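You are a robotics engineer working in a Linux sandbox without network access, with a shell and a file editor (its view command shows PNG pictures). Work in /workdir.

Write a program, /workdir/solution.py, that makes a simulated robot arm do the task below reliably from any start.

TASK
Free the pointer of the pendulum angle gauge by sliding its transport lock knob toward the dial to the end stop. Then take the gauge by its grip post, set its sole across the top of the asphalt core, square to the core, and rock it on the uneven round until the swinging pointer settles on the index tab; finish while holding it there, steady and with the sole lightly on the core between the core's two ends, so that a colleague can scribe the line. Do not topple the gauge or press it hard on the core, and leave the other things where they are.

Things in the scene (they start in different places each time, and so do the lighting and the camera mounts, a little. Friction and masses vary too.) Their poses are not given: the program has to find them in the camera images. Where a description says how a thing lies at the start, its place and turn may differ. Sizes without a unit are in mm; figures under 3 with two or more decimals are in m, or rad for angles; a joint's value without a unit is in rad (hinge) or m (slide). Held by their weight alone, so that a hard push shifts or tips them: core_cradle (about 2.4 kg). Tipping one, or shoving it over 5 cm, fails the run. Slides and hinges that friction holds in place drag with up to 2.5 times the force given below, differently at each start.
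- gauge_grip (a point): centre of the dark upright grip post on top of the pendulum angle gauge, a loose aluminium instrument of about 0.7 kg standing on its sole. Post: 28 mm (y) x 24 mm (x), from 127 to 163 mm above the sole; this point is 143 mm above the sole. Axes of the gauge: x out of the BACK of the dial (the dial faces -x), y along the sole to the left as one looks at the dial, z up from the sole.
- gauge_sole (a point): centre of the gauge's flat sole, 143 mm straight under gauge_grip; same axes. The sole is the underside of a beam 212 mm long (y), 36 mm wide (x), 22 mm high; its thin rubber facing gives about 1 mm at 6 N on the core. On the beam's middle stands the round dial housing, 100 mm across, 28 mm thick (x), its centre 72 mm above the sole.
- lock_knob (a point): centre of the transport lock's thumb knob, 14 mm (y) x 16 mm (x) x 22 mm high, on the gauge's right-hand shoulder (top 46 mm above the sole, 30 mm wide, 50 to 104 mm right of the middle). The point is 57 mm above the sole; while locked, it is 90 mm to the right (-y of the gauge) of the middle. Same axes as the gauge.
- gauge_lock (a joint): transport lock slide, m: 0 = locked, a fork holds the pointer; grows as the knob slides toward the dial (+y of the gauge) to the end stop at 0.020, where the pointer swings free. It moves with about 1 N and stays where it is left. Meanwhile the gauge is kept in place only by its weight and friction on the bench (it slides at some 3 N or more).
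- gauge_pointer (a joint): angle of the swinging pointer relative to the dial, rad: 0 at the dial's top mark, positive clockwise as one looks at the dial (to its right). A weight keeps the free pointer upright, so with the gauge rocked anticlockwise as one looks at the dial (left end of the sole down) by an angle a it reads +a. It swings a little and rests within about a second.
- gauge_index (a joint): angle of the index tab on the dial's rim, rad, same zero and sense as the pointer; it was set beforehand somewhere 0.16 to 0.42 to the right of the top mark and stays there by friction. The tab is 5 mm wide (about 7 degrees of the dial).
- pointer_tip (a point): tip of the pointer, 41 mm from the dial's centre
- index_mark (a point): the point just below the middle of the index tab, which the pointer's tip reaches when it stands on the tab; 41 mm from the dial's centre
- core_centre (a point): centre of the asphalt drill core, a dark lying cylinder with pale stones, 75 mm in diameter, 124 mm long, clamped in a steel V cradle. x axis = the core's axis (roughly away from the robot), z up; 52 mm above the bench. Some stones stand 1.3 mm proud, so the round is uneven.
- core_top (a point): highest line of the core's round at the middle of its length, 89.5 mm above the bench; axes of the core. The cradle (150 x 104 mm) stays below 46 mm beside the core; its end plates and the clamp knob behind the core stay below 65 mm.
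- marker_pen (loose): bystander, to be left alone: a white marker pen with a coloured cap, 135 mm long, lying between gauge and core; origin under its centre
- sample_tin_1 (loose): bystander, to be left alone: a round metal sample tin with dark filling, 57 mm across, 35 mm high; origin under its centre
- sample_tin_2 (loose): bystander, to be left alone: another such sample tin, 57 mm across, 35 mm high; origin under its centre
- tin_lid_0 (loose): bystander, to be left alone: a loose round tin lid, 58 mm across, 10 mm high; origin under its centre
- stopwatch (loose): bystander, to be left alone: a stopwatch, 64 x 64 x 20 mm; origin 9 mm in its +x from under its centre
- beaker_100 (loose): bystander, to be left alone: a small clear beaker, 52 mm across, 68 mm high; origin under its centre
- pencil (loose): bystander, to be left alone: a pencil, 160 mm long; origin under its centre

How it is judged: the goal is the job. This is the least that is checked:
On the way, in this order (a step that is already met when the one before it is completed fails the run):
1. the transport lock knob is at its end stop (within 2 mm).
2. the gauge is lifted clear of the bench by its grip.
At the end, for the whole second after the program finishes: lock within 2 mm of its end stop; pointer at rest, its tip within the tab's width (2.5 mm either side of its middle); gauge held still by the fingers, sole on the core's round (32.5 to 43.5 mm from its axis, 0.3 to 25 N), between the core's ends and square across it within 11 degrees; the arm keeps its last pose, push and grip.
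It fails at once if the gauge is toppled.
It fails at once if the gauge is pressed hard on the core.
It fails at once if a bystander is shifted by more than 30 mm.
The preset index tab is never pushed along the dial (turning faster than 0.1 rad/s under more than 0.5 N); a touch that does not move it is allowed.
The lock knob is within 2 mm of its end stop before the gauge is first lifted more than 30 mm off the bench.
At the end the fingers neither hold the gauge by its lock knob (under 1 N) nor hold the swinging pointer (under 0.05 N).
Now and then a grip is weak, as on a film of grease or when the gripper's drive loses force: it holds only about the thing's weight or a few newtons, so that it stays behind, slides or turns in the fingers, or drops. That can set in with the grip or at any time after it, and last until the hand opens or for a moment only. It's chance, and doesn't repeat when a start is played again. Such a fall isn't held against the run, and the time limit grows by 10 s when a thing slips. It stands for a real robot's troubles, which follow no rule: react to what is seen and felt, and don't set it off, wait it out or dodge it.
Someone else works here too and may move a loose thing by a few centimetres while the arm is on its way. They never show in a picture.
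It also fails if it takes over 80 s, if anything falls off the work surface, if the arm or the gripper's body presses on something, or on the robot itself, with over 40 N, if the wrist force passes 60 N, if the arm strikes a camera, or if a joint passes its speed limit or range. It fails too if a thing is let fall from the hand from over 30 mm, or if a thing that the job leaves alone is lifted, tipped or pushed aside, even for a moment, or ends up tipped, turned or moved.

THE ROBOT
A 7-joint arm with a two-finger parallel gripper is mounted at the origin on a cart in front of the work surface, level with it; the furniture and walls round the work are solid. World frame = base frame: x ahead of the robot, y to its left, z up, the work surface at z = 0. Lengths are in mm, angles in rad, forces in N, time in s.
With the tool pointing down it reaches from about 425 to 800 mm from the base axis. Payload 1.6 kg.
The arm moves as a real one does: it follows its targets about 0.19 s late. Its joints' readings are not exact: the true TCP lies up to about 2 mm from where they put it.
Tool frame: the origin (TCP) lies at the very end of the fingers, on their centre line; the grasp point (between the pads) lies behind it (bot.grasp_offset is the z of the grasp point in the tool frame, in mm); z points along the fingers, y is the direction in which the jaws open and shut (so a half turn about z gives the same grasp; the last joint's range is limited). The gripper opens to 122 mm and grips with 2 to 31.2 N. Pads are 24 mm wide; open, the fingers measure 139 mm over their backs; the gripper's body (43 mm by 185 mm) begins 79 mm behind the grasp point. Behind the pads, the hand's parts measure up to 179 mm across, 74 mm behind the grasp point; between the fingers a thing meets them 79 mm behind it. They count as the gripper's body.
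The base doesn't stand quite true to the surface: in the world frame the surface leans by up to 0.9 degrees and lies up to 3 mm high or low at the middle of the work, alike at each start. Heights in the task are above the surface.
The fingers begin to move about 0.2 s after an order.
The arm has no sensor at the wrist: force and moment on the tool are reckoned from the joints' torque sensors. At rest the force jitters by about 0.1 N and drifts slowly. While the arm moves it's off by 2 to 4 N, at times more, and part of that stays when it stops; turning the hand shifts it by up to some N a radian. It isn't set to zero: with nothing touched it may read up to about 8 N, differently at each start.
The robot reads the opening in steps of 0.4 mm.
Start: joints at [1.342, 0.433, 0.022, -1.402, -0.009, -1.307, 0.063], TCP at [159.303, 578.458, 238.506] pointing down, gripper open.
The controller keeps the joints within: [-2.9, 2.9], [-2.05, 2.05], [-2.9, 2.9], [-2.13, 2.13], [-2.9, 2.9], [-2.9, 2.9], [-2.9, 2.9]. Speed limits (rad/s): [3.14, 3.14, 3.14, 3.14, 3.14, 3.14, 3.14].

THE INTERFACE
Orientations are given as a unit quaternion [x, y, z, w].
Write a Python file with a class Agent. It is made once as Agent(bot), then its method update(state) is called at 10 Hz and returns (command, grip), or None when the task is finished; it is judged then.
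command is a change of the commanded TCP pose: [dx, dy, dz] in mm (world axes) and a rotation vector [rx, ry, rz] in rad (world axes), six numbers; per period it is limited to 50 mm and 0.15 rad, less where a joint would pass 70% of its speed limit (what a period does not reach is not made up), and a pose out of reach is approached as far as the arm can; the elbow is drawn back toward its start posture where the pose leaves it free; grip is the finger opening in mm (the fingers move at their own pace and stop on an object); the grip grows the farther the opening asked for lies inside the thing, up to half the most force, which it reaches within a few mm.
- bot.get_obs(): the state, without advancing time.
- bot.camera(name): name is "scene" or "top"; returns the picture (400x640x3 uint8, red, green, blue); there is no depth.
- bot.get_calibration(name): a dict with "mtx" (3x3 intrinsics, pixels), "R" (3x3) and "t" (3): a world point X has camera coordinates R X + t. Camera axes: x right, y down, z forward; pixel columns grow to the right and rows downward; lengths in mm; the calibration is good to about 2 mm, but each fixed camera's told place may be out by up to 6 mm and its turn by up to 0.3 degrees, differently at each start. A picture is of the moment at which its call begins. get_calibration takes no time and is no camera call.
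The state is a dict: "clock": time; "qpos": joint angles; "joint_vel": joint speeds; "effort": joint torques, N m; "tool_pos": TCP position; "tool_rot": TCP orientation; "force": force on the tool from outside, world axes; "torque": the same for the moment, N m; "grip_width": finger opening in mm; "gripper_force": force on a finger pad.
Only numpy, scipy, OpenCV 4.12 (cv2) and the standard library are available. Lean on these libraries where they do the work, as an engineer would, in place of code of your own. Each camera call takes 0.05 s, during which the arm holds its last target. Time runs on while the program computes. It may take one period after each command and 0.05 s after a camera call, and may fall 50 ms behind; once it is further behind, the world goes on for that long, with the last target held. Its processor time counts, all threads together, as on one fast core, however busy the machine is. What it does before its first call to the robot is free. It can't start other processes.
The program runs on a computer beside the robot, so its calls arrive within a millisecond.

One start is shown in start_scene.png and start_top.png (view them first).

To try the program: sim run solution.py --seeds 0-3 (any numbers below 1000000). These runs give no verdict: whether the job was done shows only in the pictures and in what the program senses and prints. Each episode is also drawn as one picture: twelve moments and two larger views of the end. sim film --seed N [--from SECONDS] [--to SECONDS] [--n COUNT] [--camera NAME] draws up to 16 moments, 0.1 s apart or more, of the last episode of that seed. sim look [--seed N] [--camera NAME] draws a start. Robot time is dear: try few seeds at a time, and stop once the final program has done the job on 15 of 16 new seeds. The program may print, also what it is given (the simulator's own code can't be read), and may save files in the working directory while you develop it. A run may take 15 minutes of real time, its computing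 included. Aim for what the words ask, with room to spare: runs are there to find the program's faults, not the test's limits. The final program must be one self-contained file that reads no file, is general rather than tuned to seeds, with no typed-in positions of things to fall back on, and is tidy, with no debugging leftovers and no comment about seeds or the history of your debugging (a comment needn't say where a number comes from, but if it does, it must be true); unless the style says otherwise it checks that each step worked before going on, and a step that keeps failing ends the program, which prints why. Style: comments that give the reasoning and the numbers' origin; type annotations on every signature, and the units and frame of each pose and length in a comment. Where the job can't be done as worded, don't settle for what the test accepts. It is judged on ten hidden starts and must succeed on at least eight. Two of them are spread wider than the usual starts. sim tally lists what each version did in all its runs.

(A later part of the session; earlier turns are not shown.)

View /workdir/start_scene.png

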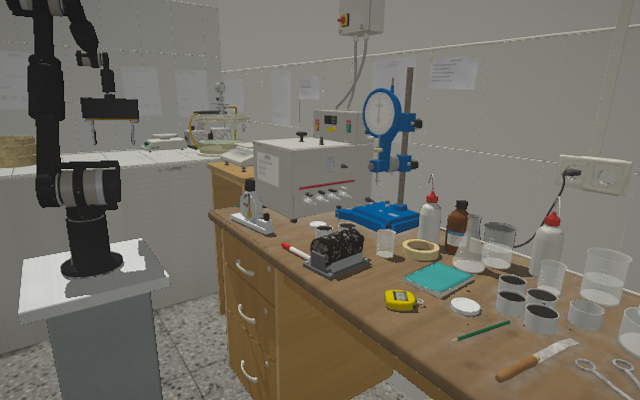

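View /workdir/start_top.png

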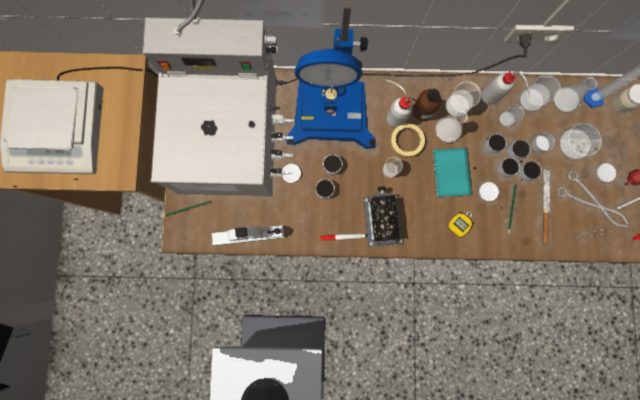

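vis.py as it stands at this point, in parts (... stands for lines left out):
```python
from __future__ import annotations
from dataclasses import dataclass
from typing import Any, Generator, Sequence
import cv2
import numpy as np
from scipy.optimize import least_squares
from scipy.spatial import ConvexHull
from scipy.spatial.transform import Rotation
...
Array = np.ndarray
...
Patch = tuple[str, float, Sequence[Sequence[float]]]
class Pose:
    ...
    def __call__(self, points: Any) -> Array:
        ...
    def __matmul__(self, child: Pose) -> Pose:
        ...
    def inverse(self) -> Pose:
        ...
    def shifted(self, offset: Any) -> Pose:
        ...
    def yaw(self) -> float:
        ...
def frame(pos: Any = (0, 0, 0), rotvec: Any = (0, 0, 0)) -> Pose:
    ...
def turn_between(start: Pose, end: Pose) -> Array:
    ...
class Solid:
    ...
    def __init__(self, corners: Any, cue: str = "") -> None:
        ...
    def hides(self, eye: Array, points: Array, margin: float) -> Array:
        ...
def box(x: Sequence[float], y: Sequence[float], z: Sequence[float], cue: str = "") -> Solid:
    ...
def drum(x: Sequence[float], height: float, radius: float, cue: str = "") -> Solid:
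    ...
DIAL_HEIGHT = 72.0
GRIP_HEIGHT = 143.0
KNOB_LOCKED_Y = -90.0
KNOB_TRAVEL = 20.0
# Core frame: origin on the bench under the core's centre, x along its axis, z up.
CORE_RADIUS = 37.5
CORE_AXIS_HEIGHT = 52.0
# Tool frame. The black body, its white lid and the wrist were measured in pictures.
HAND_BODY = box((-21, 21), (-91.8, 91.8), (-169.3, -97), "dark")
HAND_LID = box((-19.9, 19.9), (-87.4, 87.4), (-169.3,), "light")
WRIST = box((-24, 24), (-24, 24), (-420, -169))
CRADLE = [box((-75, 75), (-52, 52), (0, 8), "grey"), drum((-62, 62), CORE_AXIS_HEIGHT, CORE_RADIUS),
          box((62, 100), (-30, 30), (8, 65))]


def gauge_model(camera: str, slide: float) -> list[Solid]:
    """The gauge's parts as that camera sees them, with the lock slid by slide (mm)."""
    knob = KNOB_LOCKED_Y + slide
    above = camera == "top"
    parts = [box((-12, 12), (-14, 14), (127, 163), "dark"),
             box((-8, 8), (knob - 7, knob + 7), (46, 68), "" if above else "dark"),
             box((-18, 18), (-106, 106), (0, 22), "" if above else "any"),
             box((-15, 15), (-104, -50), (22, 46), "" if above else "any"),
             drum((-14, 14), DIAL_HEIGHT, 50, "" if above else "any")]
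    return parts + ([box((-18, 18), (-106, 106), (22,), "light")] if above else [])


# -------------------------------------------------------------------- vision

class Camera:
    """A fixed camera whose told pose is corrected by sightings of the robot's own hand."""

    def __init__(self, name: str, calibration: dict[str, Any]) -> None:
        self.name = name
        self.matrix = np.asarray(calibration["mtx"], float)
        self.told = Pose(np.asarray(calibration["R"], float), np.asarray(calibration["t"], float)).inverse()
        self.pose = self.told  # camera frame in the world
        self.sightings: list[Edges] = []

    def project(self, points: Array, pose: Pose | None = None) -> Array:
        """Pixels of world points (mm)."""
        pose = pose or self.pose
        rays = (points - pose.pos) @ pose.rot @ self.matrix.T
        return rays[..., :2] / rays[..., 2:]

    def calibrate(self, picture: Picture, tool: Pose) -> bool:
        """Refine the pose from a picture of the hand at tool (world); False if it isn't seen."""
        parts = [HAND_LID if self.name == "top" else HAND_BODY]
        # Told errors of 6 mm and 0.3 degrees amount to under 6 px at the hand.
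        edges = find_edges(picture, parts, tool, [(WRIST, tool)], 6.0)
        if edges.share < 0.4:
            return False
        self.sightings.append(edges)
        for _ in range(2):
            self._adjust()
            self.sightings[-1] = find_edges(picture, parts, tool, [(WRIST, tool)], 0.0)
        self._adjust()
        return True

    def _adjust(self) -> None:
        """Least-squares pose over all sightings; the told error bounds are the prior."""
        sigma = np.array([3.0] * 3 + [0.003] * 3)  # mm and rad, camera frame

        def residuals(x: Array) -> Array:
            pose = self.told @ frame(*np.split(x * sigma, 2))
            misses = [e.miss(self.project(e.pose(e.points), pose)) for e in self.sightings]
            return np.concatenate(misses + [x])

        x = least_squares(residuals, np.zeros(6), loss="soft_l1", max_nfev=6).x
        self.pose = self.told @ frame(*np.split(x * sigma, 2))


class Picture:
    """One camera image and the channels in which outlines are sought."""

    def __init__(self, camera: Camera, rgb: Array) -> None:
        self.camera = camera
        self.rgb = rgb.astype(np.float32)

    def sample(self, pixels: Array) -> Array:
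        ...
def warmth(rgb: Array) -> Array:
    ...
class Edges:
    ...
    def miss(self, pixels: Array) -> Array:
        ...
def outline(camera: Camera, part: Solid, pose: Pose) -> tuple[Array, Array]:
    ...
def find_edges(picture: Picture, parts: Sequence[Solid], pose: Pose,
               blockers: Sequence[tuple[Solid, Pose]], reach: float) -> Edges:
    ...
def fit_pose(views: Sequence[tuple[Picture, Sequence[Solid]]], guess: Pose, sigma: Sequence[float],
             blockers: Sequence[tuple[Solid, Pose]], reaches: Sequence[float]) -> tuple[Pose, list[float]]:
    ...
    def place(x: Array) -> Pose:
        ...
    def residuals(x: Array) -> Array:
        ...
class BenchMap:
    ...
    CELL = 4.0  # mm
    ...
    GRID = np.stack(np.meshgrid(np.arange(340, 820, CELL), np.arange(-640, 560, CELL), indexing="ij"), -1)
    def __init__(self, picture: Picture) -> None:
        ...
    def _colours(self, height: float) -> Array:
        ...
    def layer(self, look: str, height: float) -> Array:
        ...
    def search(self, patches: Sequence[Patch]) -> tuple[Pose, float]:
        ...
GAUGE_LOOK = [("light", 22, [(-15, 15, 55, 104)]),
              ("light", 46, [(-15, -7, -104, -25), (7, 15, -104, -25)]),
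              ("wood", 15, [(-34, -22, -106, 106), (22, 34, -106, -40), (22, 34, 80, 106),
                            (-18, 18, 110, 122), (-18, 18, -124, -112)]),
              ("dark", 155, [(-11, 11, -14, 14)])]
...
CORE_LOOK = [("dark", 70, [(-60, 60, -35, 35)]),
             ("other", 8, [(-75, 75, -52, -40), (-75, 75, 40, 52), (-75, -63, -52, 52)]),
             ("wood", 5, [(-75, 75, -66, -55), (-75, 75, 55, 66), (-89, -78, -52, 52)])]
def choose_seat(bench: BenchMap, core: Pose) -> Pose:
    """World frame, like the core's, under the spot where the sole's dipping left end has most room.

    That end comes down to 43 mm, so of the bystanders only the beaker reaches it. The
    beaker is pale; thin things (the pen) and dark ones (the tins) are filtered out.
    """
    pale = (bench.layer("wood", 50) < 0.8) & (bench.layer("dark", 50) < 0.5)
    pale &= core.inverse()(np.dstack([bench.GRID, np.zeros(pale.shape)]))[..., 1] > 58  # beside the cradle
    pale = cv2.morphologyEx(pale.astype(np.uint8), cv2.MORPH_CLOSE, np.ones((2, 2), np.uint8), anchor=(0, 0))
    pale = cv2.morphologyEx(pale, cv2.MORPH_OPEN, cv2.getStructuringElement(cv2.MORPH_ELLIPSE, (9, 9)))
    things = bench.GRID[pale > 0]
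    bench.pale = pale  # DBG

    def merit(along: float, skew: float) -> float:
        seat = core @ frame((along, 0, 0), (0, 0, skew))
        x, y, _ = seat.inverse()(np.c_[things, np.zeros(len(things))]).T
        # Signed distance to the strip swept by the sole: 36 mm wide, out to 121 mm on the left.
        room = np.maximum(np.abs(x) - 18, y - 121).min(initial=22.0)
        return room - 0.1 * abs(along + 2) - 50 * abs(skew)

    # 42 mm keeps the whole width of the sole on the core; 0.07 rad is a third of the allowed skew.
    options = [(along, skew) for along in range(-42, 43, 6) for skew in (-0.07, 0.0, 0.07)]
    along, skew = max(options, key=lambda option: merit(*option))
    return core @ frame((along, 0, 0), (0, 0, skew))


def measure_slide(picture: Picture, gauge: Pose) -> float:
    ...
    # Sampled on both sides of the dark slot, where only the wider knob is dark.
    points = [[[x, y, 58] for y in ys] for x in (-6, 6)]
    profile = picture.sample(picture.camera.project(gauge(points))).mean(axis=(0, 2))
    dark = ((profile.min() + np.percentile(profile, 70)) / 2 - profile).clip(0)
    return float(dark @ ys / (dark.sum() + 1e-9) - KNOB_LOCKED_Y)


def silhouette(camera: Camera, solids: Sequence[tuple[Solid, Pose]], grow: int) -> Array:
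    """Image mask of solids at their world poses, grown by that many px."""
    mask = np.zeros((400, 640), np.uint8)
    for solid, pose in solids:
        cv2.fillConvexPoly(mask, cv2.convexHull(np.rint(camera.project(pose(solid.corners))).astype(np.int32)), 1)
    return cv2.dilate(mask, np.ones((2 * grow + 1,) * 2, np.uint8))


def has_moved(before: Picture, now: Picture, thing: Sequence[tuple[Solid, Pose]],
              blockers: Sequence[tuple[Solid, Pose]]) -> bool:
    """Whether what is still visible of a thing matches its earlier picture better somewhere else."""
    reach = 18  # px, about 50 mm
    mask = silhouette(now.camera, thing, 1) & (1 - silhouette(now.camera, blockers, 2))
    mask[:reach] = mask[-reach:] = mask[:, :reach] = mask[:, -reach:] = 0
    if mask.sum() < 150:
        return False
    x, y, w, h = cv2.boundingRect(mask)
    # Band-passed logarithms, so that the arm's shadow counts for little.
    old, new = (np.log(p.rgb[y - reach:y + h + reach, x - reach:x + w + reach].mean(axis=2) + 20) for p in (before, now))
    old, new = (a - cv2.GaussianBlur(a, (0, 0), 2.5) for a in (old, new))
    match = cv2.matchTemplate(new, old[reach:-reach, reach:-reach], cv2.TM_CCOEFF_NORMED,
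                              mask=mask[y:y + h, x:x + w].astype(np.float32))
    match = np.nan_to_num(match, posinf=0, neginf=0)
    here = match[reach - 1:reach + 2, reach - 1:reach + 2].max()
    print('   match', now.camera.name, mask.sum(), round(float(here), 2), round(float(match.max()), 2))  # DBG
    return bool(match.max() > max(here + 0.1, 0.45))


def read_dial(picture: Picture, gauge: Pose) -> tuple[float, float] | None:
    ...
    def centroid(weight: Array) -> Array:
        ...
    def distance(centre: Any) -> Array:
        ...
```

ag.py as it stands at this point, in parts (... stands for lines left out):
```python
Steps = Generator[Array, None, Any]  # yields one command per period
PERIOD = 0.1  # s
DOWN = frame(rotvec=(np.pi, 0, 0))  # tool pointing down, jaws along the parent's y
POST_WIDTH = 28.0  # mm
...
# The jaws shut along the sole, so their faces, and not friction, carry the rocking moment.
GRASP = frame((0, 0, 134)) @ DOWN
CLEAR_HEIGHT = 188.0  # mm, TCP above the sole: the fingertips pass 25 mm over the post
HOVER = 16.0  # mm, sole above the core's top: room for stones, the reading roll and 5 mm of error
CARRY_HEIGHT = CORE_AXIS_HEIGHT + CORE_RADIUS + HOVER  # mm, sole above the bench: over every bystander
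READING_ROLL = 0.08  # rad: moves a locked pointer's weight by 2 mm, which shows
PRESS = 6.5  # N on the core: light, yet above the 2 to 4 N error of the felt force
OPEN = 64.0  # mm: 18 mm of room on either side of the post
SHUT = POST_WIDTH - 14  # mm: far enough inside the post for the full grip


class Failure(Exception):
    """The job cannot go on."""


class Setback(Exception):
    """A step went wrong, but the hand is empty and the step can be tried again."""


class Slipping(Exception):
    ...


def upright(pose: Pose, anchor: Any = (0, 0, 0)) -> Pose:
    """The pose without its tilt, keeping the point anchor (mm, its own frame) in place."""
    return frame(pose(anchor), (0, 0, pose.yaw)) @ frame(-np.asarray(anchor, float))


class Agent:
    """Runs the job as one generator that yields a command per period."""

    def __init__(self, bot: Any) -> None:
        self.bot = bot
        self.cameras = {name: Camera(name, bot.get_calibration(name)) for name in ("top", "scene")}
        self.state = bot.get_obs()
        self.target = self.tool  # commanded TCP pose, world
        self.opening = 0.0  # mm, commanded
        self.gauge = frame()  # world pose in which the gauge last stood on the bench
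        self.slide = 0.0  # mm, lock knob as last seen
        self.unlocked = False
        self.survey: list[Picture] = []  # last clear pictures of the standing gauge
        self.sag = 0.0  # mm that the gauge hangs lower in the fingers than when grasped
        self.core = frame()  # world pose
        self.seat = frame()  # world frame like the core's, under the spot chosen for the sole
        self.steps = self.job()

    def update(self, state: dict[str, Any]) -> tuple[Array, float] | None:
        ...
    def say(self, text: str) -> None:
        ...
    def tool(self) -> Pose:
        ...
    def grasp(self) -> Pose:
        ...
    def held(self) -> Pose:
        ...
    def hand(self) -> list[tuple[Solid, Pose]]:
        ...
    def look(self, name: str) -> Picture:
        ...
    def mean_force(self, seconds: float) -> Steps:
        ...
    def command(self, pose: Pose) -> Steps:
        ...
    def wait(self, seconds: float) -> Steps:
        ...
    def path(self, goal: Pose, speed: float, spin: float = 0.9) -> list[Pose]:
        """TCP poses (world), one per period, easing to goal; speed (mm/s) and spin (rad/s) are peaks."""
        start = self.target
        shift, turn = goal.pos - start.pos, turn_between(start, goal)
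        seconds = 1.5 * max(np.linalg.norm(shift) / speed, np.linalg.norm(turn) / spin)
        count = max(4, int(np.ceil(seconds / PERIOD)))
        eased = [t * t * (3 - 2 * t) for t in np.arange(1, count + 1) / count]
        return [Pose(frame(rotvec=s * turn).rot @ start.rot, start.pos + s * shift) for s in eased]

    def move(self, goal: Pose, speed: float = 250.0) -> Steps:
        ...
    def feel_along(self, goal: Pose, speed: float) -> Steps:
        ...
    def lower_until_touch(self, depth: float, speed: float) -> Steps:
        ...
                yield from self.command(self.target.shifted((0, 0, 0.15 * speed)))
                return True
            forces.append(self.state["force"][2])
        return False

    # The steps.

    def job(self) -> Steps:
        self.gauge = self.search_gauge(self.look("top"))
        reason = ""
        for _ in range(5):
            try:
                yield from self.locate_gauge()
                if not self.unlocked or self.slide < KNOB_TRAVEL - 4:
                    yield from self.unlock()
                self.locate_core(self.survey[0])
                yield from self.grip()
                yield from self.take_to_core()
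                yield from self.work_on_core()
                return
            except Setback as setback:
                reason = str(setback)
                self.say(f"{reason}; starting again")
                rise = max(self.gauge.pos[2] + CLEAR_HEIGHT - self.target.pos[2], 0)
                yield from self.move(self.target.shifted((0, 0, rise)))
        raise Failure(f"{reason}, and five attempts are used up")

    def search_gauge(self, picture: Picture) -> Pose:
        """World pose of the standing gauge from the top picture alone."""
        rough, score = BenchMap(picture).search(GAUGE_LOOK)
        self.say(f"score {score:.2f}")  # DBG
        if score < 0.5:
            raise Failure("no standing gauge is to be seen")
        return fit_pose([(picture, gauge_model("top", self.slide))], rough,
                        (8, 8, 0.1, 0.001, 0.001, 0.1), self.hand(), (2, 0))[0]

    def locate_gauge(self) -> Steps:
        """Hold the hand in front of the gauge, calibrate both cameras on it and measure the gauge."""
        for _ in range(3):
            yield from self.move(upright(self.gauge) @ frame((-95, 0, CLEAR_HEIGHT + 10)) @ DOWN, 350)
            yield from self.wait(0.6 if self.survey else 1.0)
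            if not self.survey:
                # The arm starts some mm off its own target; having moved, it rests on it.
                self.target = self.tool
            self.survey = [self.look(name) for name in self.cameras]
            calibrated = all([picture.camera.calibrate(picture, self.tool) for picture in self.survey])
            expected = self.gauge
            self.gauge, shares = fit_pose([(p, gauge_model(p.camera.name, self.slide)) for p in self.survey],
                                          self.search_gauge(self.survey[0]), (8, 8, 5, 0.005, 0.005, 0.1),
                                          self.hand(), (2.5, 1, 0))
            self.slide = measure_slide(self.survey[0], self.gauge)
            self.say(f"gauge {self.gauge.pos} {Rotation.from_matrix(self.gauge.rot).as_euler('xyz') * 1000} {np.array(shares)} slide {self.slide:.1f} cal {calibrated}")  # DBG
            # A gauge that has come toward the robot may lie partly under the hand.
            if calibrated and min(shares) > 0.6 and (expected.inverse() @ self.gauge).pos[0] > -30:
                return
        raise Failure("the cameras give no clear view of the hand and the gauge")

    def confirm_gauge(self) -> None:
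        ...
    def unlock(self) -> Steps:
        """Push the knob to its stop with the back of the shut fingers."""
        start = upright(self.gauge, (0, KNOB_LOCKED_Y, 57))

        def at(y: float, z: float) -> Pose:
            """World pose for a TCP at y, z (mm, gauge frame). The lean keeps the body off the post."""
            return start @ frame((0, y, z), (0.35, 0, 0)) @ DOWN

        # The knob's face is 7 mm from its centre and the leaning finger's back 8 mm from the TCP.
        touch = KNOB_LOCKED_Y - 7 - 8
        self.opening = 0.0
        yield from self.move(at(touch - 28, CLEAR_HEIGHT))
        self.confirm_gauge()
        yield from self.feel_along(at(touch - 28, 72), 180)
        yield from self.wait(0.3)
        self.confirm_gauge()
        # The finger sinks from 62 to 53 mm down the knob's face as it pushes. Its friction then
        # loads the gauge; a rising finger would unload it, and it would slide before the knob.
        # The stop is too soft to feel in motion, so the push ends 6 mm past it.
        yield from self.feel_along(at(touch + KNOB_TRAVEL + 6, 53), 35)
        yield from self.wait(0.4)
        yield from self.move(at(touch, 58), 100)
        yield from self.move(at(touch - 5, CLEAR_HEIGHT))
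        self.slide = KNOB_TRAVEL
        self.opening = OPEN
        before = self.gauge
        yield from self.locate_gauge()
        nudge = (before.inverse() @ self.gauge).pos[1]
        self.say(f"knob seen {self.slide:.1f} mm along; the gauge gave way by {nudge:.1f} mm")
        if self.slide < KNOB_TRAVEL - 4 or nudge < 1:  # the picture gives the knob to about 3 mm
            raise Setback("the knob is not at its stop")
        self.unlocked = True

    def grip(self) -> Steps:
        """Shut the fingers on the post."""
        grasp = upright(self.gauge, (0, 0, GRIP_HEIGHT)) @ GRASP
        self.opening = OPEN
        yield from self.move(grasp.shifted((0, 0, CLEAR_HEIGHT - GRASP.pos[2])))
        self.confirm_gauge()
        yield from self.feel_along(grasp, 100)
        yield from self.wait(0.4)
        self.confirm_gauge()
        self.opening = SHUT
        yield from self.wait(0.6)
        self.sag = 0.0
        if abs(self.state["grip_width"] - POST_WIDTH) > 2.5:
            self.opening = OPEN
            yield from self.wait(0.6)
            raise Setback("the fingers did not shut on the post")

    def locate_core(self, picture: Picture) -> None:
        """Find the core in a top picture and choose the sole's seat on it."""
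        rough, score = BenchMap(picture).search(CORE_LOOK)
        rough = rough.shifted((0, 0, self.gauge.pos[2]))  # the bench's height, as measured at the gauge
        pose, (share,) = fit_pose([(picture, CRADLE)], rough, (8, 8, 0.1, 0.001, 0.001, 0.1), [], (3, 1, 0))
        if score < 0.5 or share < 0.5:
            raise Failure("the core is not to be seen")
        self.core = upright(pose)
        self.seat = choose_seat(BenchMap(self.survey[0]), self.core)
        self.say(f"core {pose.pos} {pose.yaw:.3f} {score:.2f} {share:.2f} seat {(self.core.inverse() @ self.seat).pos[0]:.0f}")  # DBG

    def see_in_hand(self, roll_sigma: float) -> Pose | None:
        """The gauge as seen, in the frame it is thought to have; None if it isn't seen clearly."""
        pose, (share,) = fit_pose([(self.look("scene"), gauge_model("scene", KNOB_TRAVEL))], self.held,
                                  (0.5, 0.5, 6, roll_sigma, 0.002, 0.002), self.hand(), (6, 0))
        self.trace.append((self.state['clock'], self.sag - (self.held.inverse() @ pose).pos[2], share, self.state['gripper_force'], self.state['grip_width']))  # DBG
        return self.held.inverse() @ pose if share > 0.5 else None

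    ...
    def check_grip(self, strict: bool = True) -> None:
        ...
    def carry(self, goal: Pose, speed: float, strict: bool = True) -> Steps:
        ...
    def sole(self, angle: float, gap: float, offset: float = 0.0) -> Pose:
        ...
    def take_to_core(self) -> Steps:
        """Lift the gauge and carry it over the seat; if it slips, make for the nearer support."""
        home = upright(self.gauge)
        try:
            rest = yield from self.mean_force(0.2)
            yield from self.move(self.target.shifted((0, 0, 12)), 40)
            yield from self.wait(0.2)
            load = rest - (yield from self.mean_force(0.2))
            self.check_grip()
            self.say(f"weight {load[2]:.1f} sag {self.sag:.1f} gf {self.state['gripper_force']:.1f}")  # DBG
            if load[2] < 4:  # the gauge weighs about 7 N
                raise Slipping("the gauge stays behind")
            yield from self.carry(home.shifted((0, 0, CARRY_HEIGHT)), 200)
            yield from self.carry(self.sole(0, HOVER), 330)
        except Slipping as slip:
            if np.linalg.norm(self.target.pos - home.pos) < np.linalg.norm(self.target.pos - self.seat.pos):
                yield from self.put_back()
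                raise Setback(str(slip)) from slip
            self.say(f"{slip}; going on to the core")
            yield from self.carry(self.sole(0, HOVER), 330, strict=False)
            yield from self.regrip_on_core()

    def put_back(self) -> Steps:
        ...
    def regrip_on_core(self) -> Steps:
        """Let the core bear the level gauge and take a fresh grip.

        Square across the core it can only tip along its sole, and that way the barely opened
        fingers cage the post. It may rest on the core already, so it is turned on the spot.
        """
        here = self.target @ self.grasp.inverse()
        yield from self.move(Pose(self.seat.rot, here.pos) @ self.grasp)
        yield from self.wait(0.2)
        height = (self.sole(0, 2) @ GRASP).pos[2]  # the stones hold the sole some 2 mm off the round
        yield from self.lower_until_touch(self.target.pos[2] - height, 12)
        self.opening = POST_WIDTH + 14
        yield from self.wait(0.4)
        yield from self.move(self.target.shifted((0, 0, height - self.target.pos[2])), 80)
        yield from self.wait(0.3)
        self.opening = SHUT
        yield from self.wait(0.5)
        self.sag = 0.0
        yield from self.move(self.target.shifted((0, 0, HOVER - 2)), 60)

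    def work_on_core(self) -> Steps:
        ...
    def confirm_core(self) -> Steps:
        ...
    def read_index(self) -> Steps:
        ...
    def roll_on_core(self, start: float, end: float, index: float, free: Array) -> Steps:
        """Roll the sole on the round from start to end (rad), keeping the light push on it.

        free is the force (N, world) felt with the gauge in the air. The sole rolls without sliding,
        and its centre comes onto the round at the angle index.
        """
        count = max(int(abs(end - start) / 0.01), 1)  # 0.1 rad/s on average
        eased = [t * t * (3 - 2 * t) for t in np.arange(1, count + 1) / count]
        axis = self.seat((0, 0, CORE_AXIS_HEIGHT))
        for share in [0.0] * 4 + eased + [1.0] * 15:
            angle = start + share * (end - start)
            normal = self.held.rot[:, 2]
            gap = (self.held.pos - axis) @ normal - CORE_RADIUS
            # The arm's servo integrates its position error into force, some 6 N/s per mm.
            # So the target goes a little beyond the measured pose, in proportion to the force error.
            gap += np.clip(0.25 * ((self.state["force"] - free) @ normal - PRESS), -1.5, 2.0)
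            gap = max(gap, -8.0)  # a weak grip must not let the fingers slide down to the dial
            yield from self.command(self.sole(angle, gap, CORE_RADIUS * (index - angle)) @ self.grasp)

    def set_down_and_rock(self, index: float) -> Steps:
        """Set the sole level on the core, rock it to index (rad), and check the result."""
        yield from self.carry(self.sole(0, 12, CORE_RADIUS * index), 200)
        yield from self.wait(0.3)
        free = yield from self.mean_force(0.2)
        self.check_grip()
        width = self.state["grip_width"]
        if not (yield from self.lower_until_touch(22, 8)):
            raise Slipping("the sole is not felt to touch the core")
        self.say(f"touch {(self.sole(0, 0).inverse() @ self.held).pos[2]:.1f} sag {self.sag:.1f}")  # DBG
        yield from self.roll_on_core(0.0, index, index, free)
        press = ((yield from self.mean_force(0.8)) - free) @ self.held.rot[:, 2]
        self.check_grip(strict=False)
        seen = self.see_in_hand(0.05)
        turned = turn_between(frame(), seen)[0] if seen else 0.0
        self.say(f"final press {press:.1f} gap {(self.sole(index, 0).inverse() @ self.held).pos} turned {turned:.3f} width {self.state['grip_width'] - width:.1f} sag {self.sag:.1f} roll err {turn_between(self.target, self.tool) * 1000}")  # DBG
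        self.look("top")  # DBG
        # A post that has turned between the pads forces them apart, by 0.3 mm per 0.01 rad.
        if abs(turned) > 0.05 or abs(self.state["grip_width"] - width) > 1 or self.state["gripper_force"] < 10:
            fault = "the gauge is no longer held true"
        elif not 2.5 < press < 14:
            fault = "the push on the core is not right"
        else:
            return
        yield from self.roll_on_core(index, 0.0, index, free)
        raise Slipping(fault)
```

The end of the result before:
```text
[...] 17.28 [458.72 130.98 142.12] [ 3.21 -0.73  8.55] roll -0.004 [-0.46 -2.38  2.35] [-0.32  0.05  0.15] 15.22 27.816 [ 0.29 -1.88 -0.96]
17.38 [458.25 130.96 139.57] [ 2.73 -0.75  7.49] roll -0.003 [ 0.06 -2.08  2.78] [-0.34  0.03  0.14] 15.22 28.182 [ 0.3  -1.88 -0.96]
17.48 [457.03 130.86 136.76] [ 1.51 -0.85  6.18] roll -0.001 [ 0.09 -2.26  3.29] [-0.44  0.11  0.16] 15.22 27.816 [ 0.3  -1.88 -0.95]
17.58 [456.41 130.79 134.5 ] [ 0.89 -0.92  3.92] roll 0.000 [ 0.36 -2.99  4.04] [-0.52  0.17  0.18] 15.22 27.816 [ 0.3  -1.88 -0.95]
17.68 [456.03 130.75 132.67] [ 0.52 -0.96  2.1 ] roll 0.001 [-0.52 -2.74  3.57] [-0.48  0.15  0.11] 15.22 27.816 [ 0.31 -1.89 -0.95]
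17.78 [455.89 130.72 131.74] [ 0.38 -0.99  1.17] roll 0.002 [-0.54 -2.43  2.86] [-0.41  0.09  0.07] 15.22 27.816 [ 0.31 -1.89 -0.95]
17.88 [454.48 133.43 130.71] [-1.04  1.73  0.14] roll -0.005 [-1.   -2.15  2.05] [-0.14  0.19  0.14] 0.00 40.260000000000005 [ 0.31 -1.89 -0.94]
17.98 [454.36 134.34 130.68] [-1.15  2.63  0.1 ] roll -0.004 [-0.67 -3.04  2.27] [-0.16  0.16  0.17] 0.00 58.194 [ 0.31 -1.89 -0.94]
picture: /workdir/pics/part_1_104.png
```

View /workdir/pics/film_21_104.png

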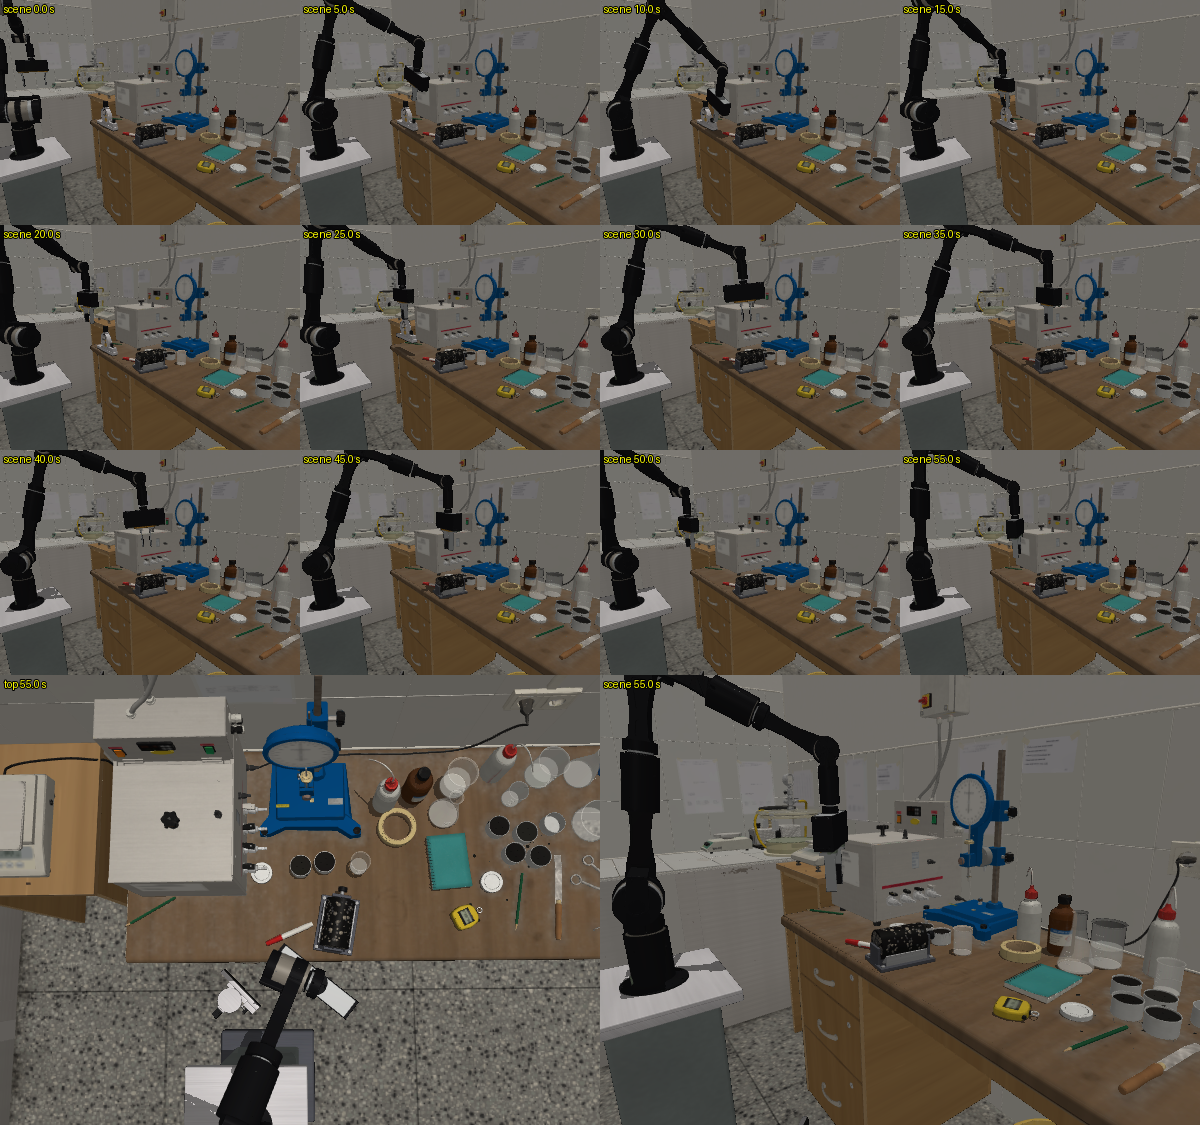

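```bash
cd /workdir; cat > kin.py <<'E'
import pickle,numpy as np
from scipy.spatial.transform import Rotation as Rot
from scipy.optimize import least_squares
L=sum([pickle.load(open(f'd/r{k}.pkl','rb'))['log'] for k in (0,6,8)],[])
p=np.array([l['tool_pos'] for l in L]); z=Rot.from_quat([l['tool_rot'] for l in L]).apply([0,0,1]); q=np.array([l['qpos'] for l in L])
def dist(x,p,z): return np.linalg.norm(p-x[1]*z-[0,0,x[0]],axis=-1)
f=lambda x:dist(x,p,z)-np.sqrt(x[2]**2+x[3]**2+2*x[2]*x[3]*np.cos(q[:,3]))
o=least_squares(f,[250,330,480,400]); x=o.x; print(x,np.std(o.fun),q.min(0),q.max(0))
def q4(p,z): d=dist(x,np.array(p),np.array(z)); return np.arccos((d*d-x[2]**2-x[3]**2)/2/x[2]/x[3]).round(2)
print('down r=425,z=0',q4([425,0,0],[0,0,-1]))
for gx,gy,yaw in [(450,0,0),(450,130,0),(450,230,0),(470,150,-.2),(490,130,-.4),(490,200,-.4),(500,130,-.6),(520,180,-.6),(450,-60,.1),(440,0,0)]:
    R=Rot.from_euler('z',yaw); g=np.array([gx,gy,0]); zl=R.apply([0,np.sin(.35),-np.cos(.35)])
    print(gx,gy,yaw,'look',q4(g+R.apply([-95,0,198]),[0,0,-1]),'prepush',q4(g+R.apply([0,-133,72]),zl),'end',q4(g+R.apply([0,-80,53]),zl),'grasp',q4(g+[0,0,134],[0,0,-1]))
E
python3 kin.py
```

```text
[230.0776879  337.97431504 449.49360655 449.4886056 ] 7.522767298601314 [-1.48583997  0.02149857 -0.5398679  -2.03907335 -0.35175201 -1.89361152
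 -2.28415357] [ 1.34683258  0.84149069  0.19412548 -0.40658809  0.55189691 -0.78097623
  0.56307086]
down r=425,z=0 2.12
450 0 0 look 2.04 prepush 1.86 end 1.93 grasp 1.93
450 130 0 look 2.0 prepush 1.98 end 2.03 grasp 1.89
450 230 0 look 1.9 prepush 2.02 end 2.03 grasp 1.8
470 150 -0.2 look 1.92 prepush 2.07 end 2.08 grasp 1.83
490 130 -0.4 look 1.87 prepush 2.13 end 2.12 grasp 1.79
490 200 -0.4 look 1.8 prepush 2.16 end 2.13 grasp 1.73
500 130 -0.6 look 1.82 prepush 2.22 end 2.18 grasp 1.77
520 180 -0.6 look 1.72 prepush 2.19 end 2.14 grasp 1.68
450 -60 0.1 look 2.03 prepush 1.72 end 1.82 grasp 1.92
440 0 0 look 2.06 prepush 1.88 end 1.96 grasp 1.96
```

```bash
cd /workdir; python3 - <<'E'
s=open('vis.py').read()
s='''"""Unlock a pendulum angle gauge, set it across an asphalt core and rock it to its index tab.

1. Correct both cameras' told poses on the robot's own hand, then fit the gauge's outline.
2. Push the lock knob home with the shut fingers, and look again to see that it is home.
3. Take the gauge by its post and carry it over the core, watching the grip all the way.
4. Turn the dial to the scene camera and read how far the tab stands from the free pointer.
5. Set the sole down square to the core and roll it on the round by that angle, pushing lightly.

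Lengths are in mm, angles in rad, forces in N and times in s. "World" is the robot's base frame.
"""

'''+s
s=s.replace('''def silhouette(camera: Camera, solids: Sequence[tuple[Solid, Pose]], grow: int) -> Array:
    """Image mask of solids at their world poses, grown by that many px."""
    mask = np.zeros((400, 640), np.uint8)
    for solid, pose in solids:
        cv2.fillConvexPoly(mask, cv2.convexHull(np.rint(camera.project(pose(solid.corners))).astype(np.int32)), 1)
''','''def silhouette(picture: Picture, solids: Sequence[tuple[Solid, Pose]], grow: int) -> Array:
    """Image mask of solids at their world poses, grown by that many px."""
    mask = np.zeros(picture.rgb.shape[:2], np.uint8)
    for solid, pose in solids:
        corners = np.rint(picture.camera.project(pose(solid.corners))).astype(np.int32)
        cv2.fillConvexPoly(mask, cv2.convexHull(corners), 1)
''').replace("silhouette(now.camera,","silhouette(now,")
s=s.replace('''    old, new = (np.log(p.rgb[y - reach:y + h + reach, x - reach:x + w + reach].mean(axis=2) + 20) for p in (before, now))
''','''    window = np.s_[y - reach:y + h + reach, x - reach:x + w + reach]
    old, new = (np.log(picture.rgb[window].mean(axis=2) + 20) for picture in (before, now))
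''')
s=s.replace("# Tool frame. The black body, its white lid and the wrist were measured in pictures.","# Tool frame. The black body and its white lid were measured in pictures; the wrist is a rough envelope.")
s=s.replace("CRADLE = [box","# Core frame: base plate, core and, roughly, the clamp behind it.\nCRADLE = [box")
s=s.replace('''    """One camera image and the channels in which outlines are sought."""''','''    """One image and the camera that took it."""''')
s=s.replace("        # Told errors of 6 mm and 0.3 degrees amount to under 6 px at the hand.","        # Told errors of 6 mm and 0.3 degrees amount to about 5 px at the hand.")
s=s.replace("""    pale = cv2.morphologyEx(pale.astype(np.uint8), cv2.MORPH_CLOSE, np.ones((2, 2), np.uint8), anchor=(0, 0))
    pale = cv2.morphologyEx(pale, cv2.MORPH_OPEN, cv2.getStructuringElement(cv2.MORPH_ELLIPSE, (9, 9)))
""","""    pale = cv2.medianBlur(pale.astype(np.uint8), 3)
    disc = cv2.getStructuringElement(cv2.MORPH_ELLIPSE, (9, 9))  # 36 mm: fits in the beaker, not in the pen
    pale = cv2.morphologyEx(pale, cv2.MORPH_OPEN, disc)
""")
s=s.replace('''    def merit(along: float, skew: float) -> float:
''','''    def merit(along: float, skew: float) -> float:
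        """Room (mm, enough at 22) for a seat along (mm) and skew (rad) to the core; central and square is best."""
''')
open('vis.py','w').write(s)

s=open('ag.py').read()
s=s.replace("OPEN = 64.0  # mm: 18 mm of room on either side of the post","OPEN = 90.0  # mm: the fingers pass the post even if it has just been moved by 30 mm")
s=s.replace("""        self.opening = SHUT
        yield from self.wait(0.6)
""","""        self.opening = SHUT
        yield from self.wait(0.8)
""")
s=s.replace("""            if not self.survey:
                # The arm starts some mm off its own target; having moved, it rests on it.
                self.target = self.tool
""","""            if np.linalg.norm(self.tool.pos - self.target.pos) > 3:
                # Commands are relative, and the arm starts some mm off its own target. At rest it is on it.
                self.target = self.tool
""")
s=s.replace('''        self.say(f"score {score:.2f}")  # DBG
        if score < 0.5:
            raise Failure("no standing gauge is to be seen")
        return fit_pose([(picture, gauge_model("top", self.slide))], rough,
                        (8, 8, 0.1, 0.001, 0.001, 0.1), self.hand(), (2, 0))[0]
''','''        pose, (share,) = fit_pose([(picture, gauge_model("top", self.slide))], rough, FLAT, self.hand(), (2, 0))
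        self.say(f"score {score:.2f} {share:.2f}")  # DBG
        if score < 0.5 or share < 0.45:
            raise Failure("no standing gauge is to be seen on the bench")
        return pose
''')
s=s.replace("rough, (8, 8, 0.1, 0.001, 0.001, 0.1), [], (3, 1, 0))","rough, FLAT, [], (3, 1, 0))")
s=s.replace("\n\nclass Failure","""# How far a fit may move a pose: three mm and three rad, in the thing's own axes.
FLAT = (8, 8, 0.1, 0.001, 0.001, 0.1)  # from above, height and tilt cannot be told
STANDING = (8, 8, 5, 0.005, 0.005, 0.1)  # both cameras; the bench may lie high or low and lean a little


class Failure""",1).replace("grip\n\n# How far","grip\n# How far").replace("(8, 8, 5, 0.005, 0.005, 0.1),\n                                          self.hand(), (2.5, 1, 0))","STANDING, self.hand(), (2.5, 1, 0))")
a=s.index("        def at(y"); b=s.index("        self.opening = 0.0\n        yield from self.move(at(")
s=s[:a]+'''        # The knob's face is 7 mm from its centre and the leaning finger's back 8 mm from the TCP.
        touch = KNOB_LOCKED_Y - 7 - 8

        def at(y: float, z: float) -> Pose:
            """World pose for a TCP at y, z (mm, gauge frame), leaning so that the body clears the post."""
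            return start @ frame((0, y, z + 8 * outward), (0, outward, 0)) @ frame(rotvec=(0.35, 0, 0)) @ DOWN

        # The wrist, 340 mm behind the TCP, cannot come nearer to the base axis than about 425 mm.
        # Where the lean would bring it there, the hand also leans away from the robot.
        for outward in np.arange(0, 0.31, 0.05):
            if min(np.linalg.norm(at(y, 60)((0, 0, -340))[:2]) for y in (touch - 28, touch + 25)) > 430:
                break
        self.say(f"outward {outward:.2f}")  # DBG
'''+s[b:]
s=s.replace("touch + KNOB_TRAVEL + 6, 53","touch + KNOB_TRAVEL + 5, 54").replace("ends 6 mm past","ends 5 mm past").replace("sinks from 62 to 53 mm","sinks from 63 to 55 mm").replace("at(touch - 28, 72)","at(touch - 28, 73)").replace("at(touch, 58)","at(touch, 60)")
s=s.replace('''        if self.slide < KNOB_TRAVEL - 4 or nudge < 1:  # the picture gives the knob to about 3 mm
''','''        # The picture gives the knob to about 3 mm; the gauge giving way shows that the stop was met.
        self.unlocked = self.slide > KNOB_TRAVEL - 4 and nudge > 1
        if not self.unlocked:
''').replace('''            raise Setback("the knob is not at its stop")
        self.unlocked = True
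''','''            raise Setback("the knob is not at its stop")
''')
s=s.replace('''            self.say(f"{slip}; going on to the core")
''','''            self.say(f"{slip}; going on to the core")
            self.check_grip(strict=False)
            yield from self.move(self.target.shifted((0, 0, self.sag)))  # so that the sole clears the core
''')
a=s.index("        count = max(int(abs(end - start)"); b=s.index("    def set_down_and_rock")
s=s[:a]+'''        eased = ease(max(int(abs(end - start) / 0.01), 1))  # 0.1 rad/s on average
        shares = [0.0] * 4 + eased + [1.0] * 50
        axis = self.seat((0, 0, CORE_AXIS_HEIGHT))
        trim, calm = 0.0, 0
        for share in shares:
            angle = start + share * (end - start)
            normal = self.held.rot[:, 2]
            excess = (self.state["force"] - free) @ normal - PRESS
            calm = calm + 1 if share == 1 and abs(excess) < 1.5 else 0
            if calm > 10:
                return
            # The arm's servo integrates its position error into force, some 6 N/s per mm. So the
            # target leads the measured gap in proportion to the force error; the slow trim (mm)
            # takes up any offset between the target as reckoned here and the arm's own.
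            trim = np.clip(trim + 0.015 * excess, -2.5, 2.5)
            gap = (self.held.pos - axis) @ normal - CORE_RADIUS + np.clip(0.25 * excess, -1.5, 2.0) + trim
            gap = max(gap, -10.0)  # a weak grip must not let the fingers slide down onto the dial
            yield from self.command(self.sole(angle, gap, CORE_RADIUS * (index - angle)) @ self.grasp)

'''+s[b:]
s=s.replace('''        count = max(4, int(np.ceil(seconds / PERIOD)))
        eased = [t * t * (3 - 2 * t) for t in np.arange(1, count + 1) / count]
''','''        eased = ease(max(4, int(np.ceil(seconds / PERIOD))))
''')
s=s.replace('''class Agent:''','''def ease(count: int) -> list[float]:
    """Shares of a move after each of count periods; it starts and ends at rest, and peaks at 1.5 times its mean speed."""
    return [t * t * (3 - 2 * t) for t in np.arange(1, count + 1) / count]


class Agent:''')
s=s.replace('''        """The gauge as seen, in the frame it is thought to have; None if it isn't seen clearly."""''','''        """The gauge as seen, in the frame it is thought to have; None if it isn't seen clearly.

        It may have slid along the post, and turned about its x by some roll_sigma (rad).
        """''')
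s=s.replace("    def job(self) -> Steps:\n",'''    def job(self) -> Steps:
        """The whole job; after a setback it starts again from looking at the gauge."""
''')
open('ag.py','w').write(s)
s=open('weak.py').read()
open('weak.py','w').write(s)
E
cat > mk.sh <<'E'
cat vis.py ag.py log.py > dev.py
cat vis.py ag.py | grep -v '# DBG' | python3 -c "
import sys,re
s=sys.stdin.read(); s=re.sub(r'\n\n\n(    def )',r'\n\n\1',s); open('solution.py','w').write(s)"
E
sh mk.sh; python3 t3.py | head -30 | awk '{print $1,$(NF-1),$NF}' | tr '\n' ' '
(cat vis.py ag.py log.py; echo "EVENTS=[('mid',29.5,3,True)]"; cat weak.py) > devw.py; sim run devw.py --seeds 7,101 | grep -v "   match \|   dial"
```

```text
100 0. -0.] 101 [42. 0.] 102 0. -0.] 103 0. -0.] 104 [0. 0.] 105 [0. 0.] 106 [0. 0.] 107 0. -0.] 108 [-42. 0.] 109 0. -0.] 110 [0. 0.] 111 0. -0.] 112 [42. 0.] 113 0. -0.] 114 0. -0.] 115 [0. 0.] 116 0. -0.] 117 0. -0.] 118 [0. 0.] 119 0. -0.] 120 [0. 0.] 121 0. -0.] 122 0. -0.] 123 0. -0.] 124 0. -0.] 125 [0. 0.] 126 0. -0.] 127 [0. 0.] 128 [0. 0.] 129 [-36. 0.] seed 7: ran (24.65 s, 1.65 s of it while the program computed)
  peaks (forces smoothed over 0.04 s; joint_speed as a share of its limit): {'wrist_N': 8.72, 'joint_speed': 0.48}
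  printed:
      0.0 s  score 0.98 0.90
      3.6 s  score 0.98 0.90
      3.6 s  gauge [469.54 143.72  -3.34] [-4.04  5.28 23.56] [0.92 0.95] slide -0.6 cal True
      3.6 s  outward 0.00
     12.0 s  score 0.98 0.92
     12.0 s  gauge [469.29 149.94  -3.4 ] [-8.96  3.71 17.97] [0.98 0.9 ] slide 20.0 cal True
     12.0 s  knob seen 20.0 mm along; the gauge gave way by 6.2 mm
     12.0 s  core [ 568.81 -383.24   -3.4 ] 0.056 0.93 1.00 seat -12
     16.7 s  weight 8.4 sag 0.1 gf 15.5
       weak starts ('mid', 29.5, 3, True) 18.9
         gf 15.6 w 27.8 sag 0.0 fz -7.1
     19.2 s  the gauge has slid in the fingers; going on to the core
       weak ends 19.4
     19.8 s  the gauge has dropped out of the fingers; starting again
     23.0 s  score 0.67 0.16
     23.0 s  giving up: no standing gauge is to be seen on the bench
    saved 12
seed 101: ran (25.42 s, 1.62 s of it while the program computed)
  peaks (forces smoothed over 0.04 s; joint_speed as a share of its limit): {'wrist_N': 7.63, 'joint_speed': 0.52}
  printed:
      0.0 s  score 0.97 1.00
      4.4 s  score 0.96 0.99
      4.4 s  gauge [494.63  64.57  -1.4 ] [ -10.93   -1.19 -447.53] [1.   0.92] slide 1.1 cal True
      4.4 s  outward 0.05
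     12.8 s  score 0.98 0.99
     12.8 s  gauge [496.88  69.3   -1.53] [  -9.08   -1.32 -446.53] [1.  0.9] slide 20.7 cal True
     12.8 s  knob seen 20.7 mm along; the gauge gave way by 5.2 mm
     12.8 s  core [ 562.5  -322.93   -1.54] -0.230 0.93 1.00 seat 42
     17.5 s  weight 10.2 sag 0.0 gf 15.5
       weak starts ('mid', 29.5, 3, True) 19.4
         gf 15.6 w 27.8 sag 0.0 fz -8.0
       weak ends 19.9
     20.0 s  the grip has gone weak; going on to the core
     20.6 s  the gauge has dropped out of the fingers; starting again
     23.8 s  score 0.76 0.36
     23.8 s  giving up: no standing gauge is to be seen on the bench
    saved 11
seed 7 drawn, picture: /workdir/pics/film_23_7.png
seed 101 drawn, picture: /workdir/pics/film_23_101.png
2 run
```

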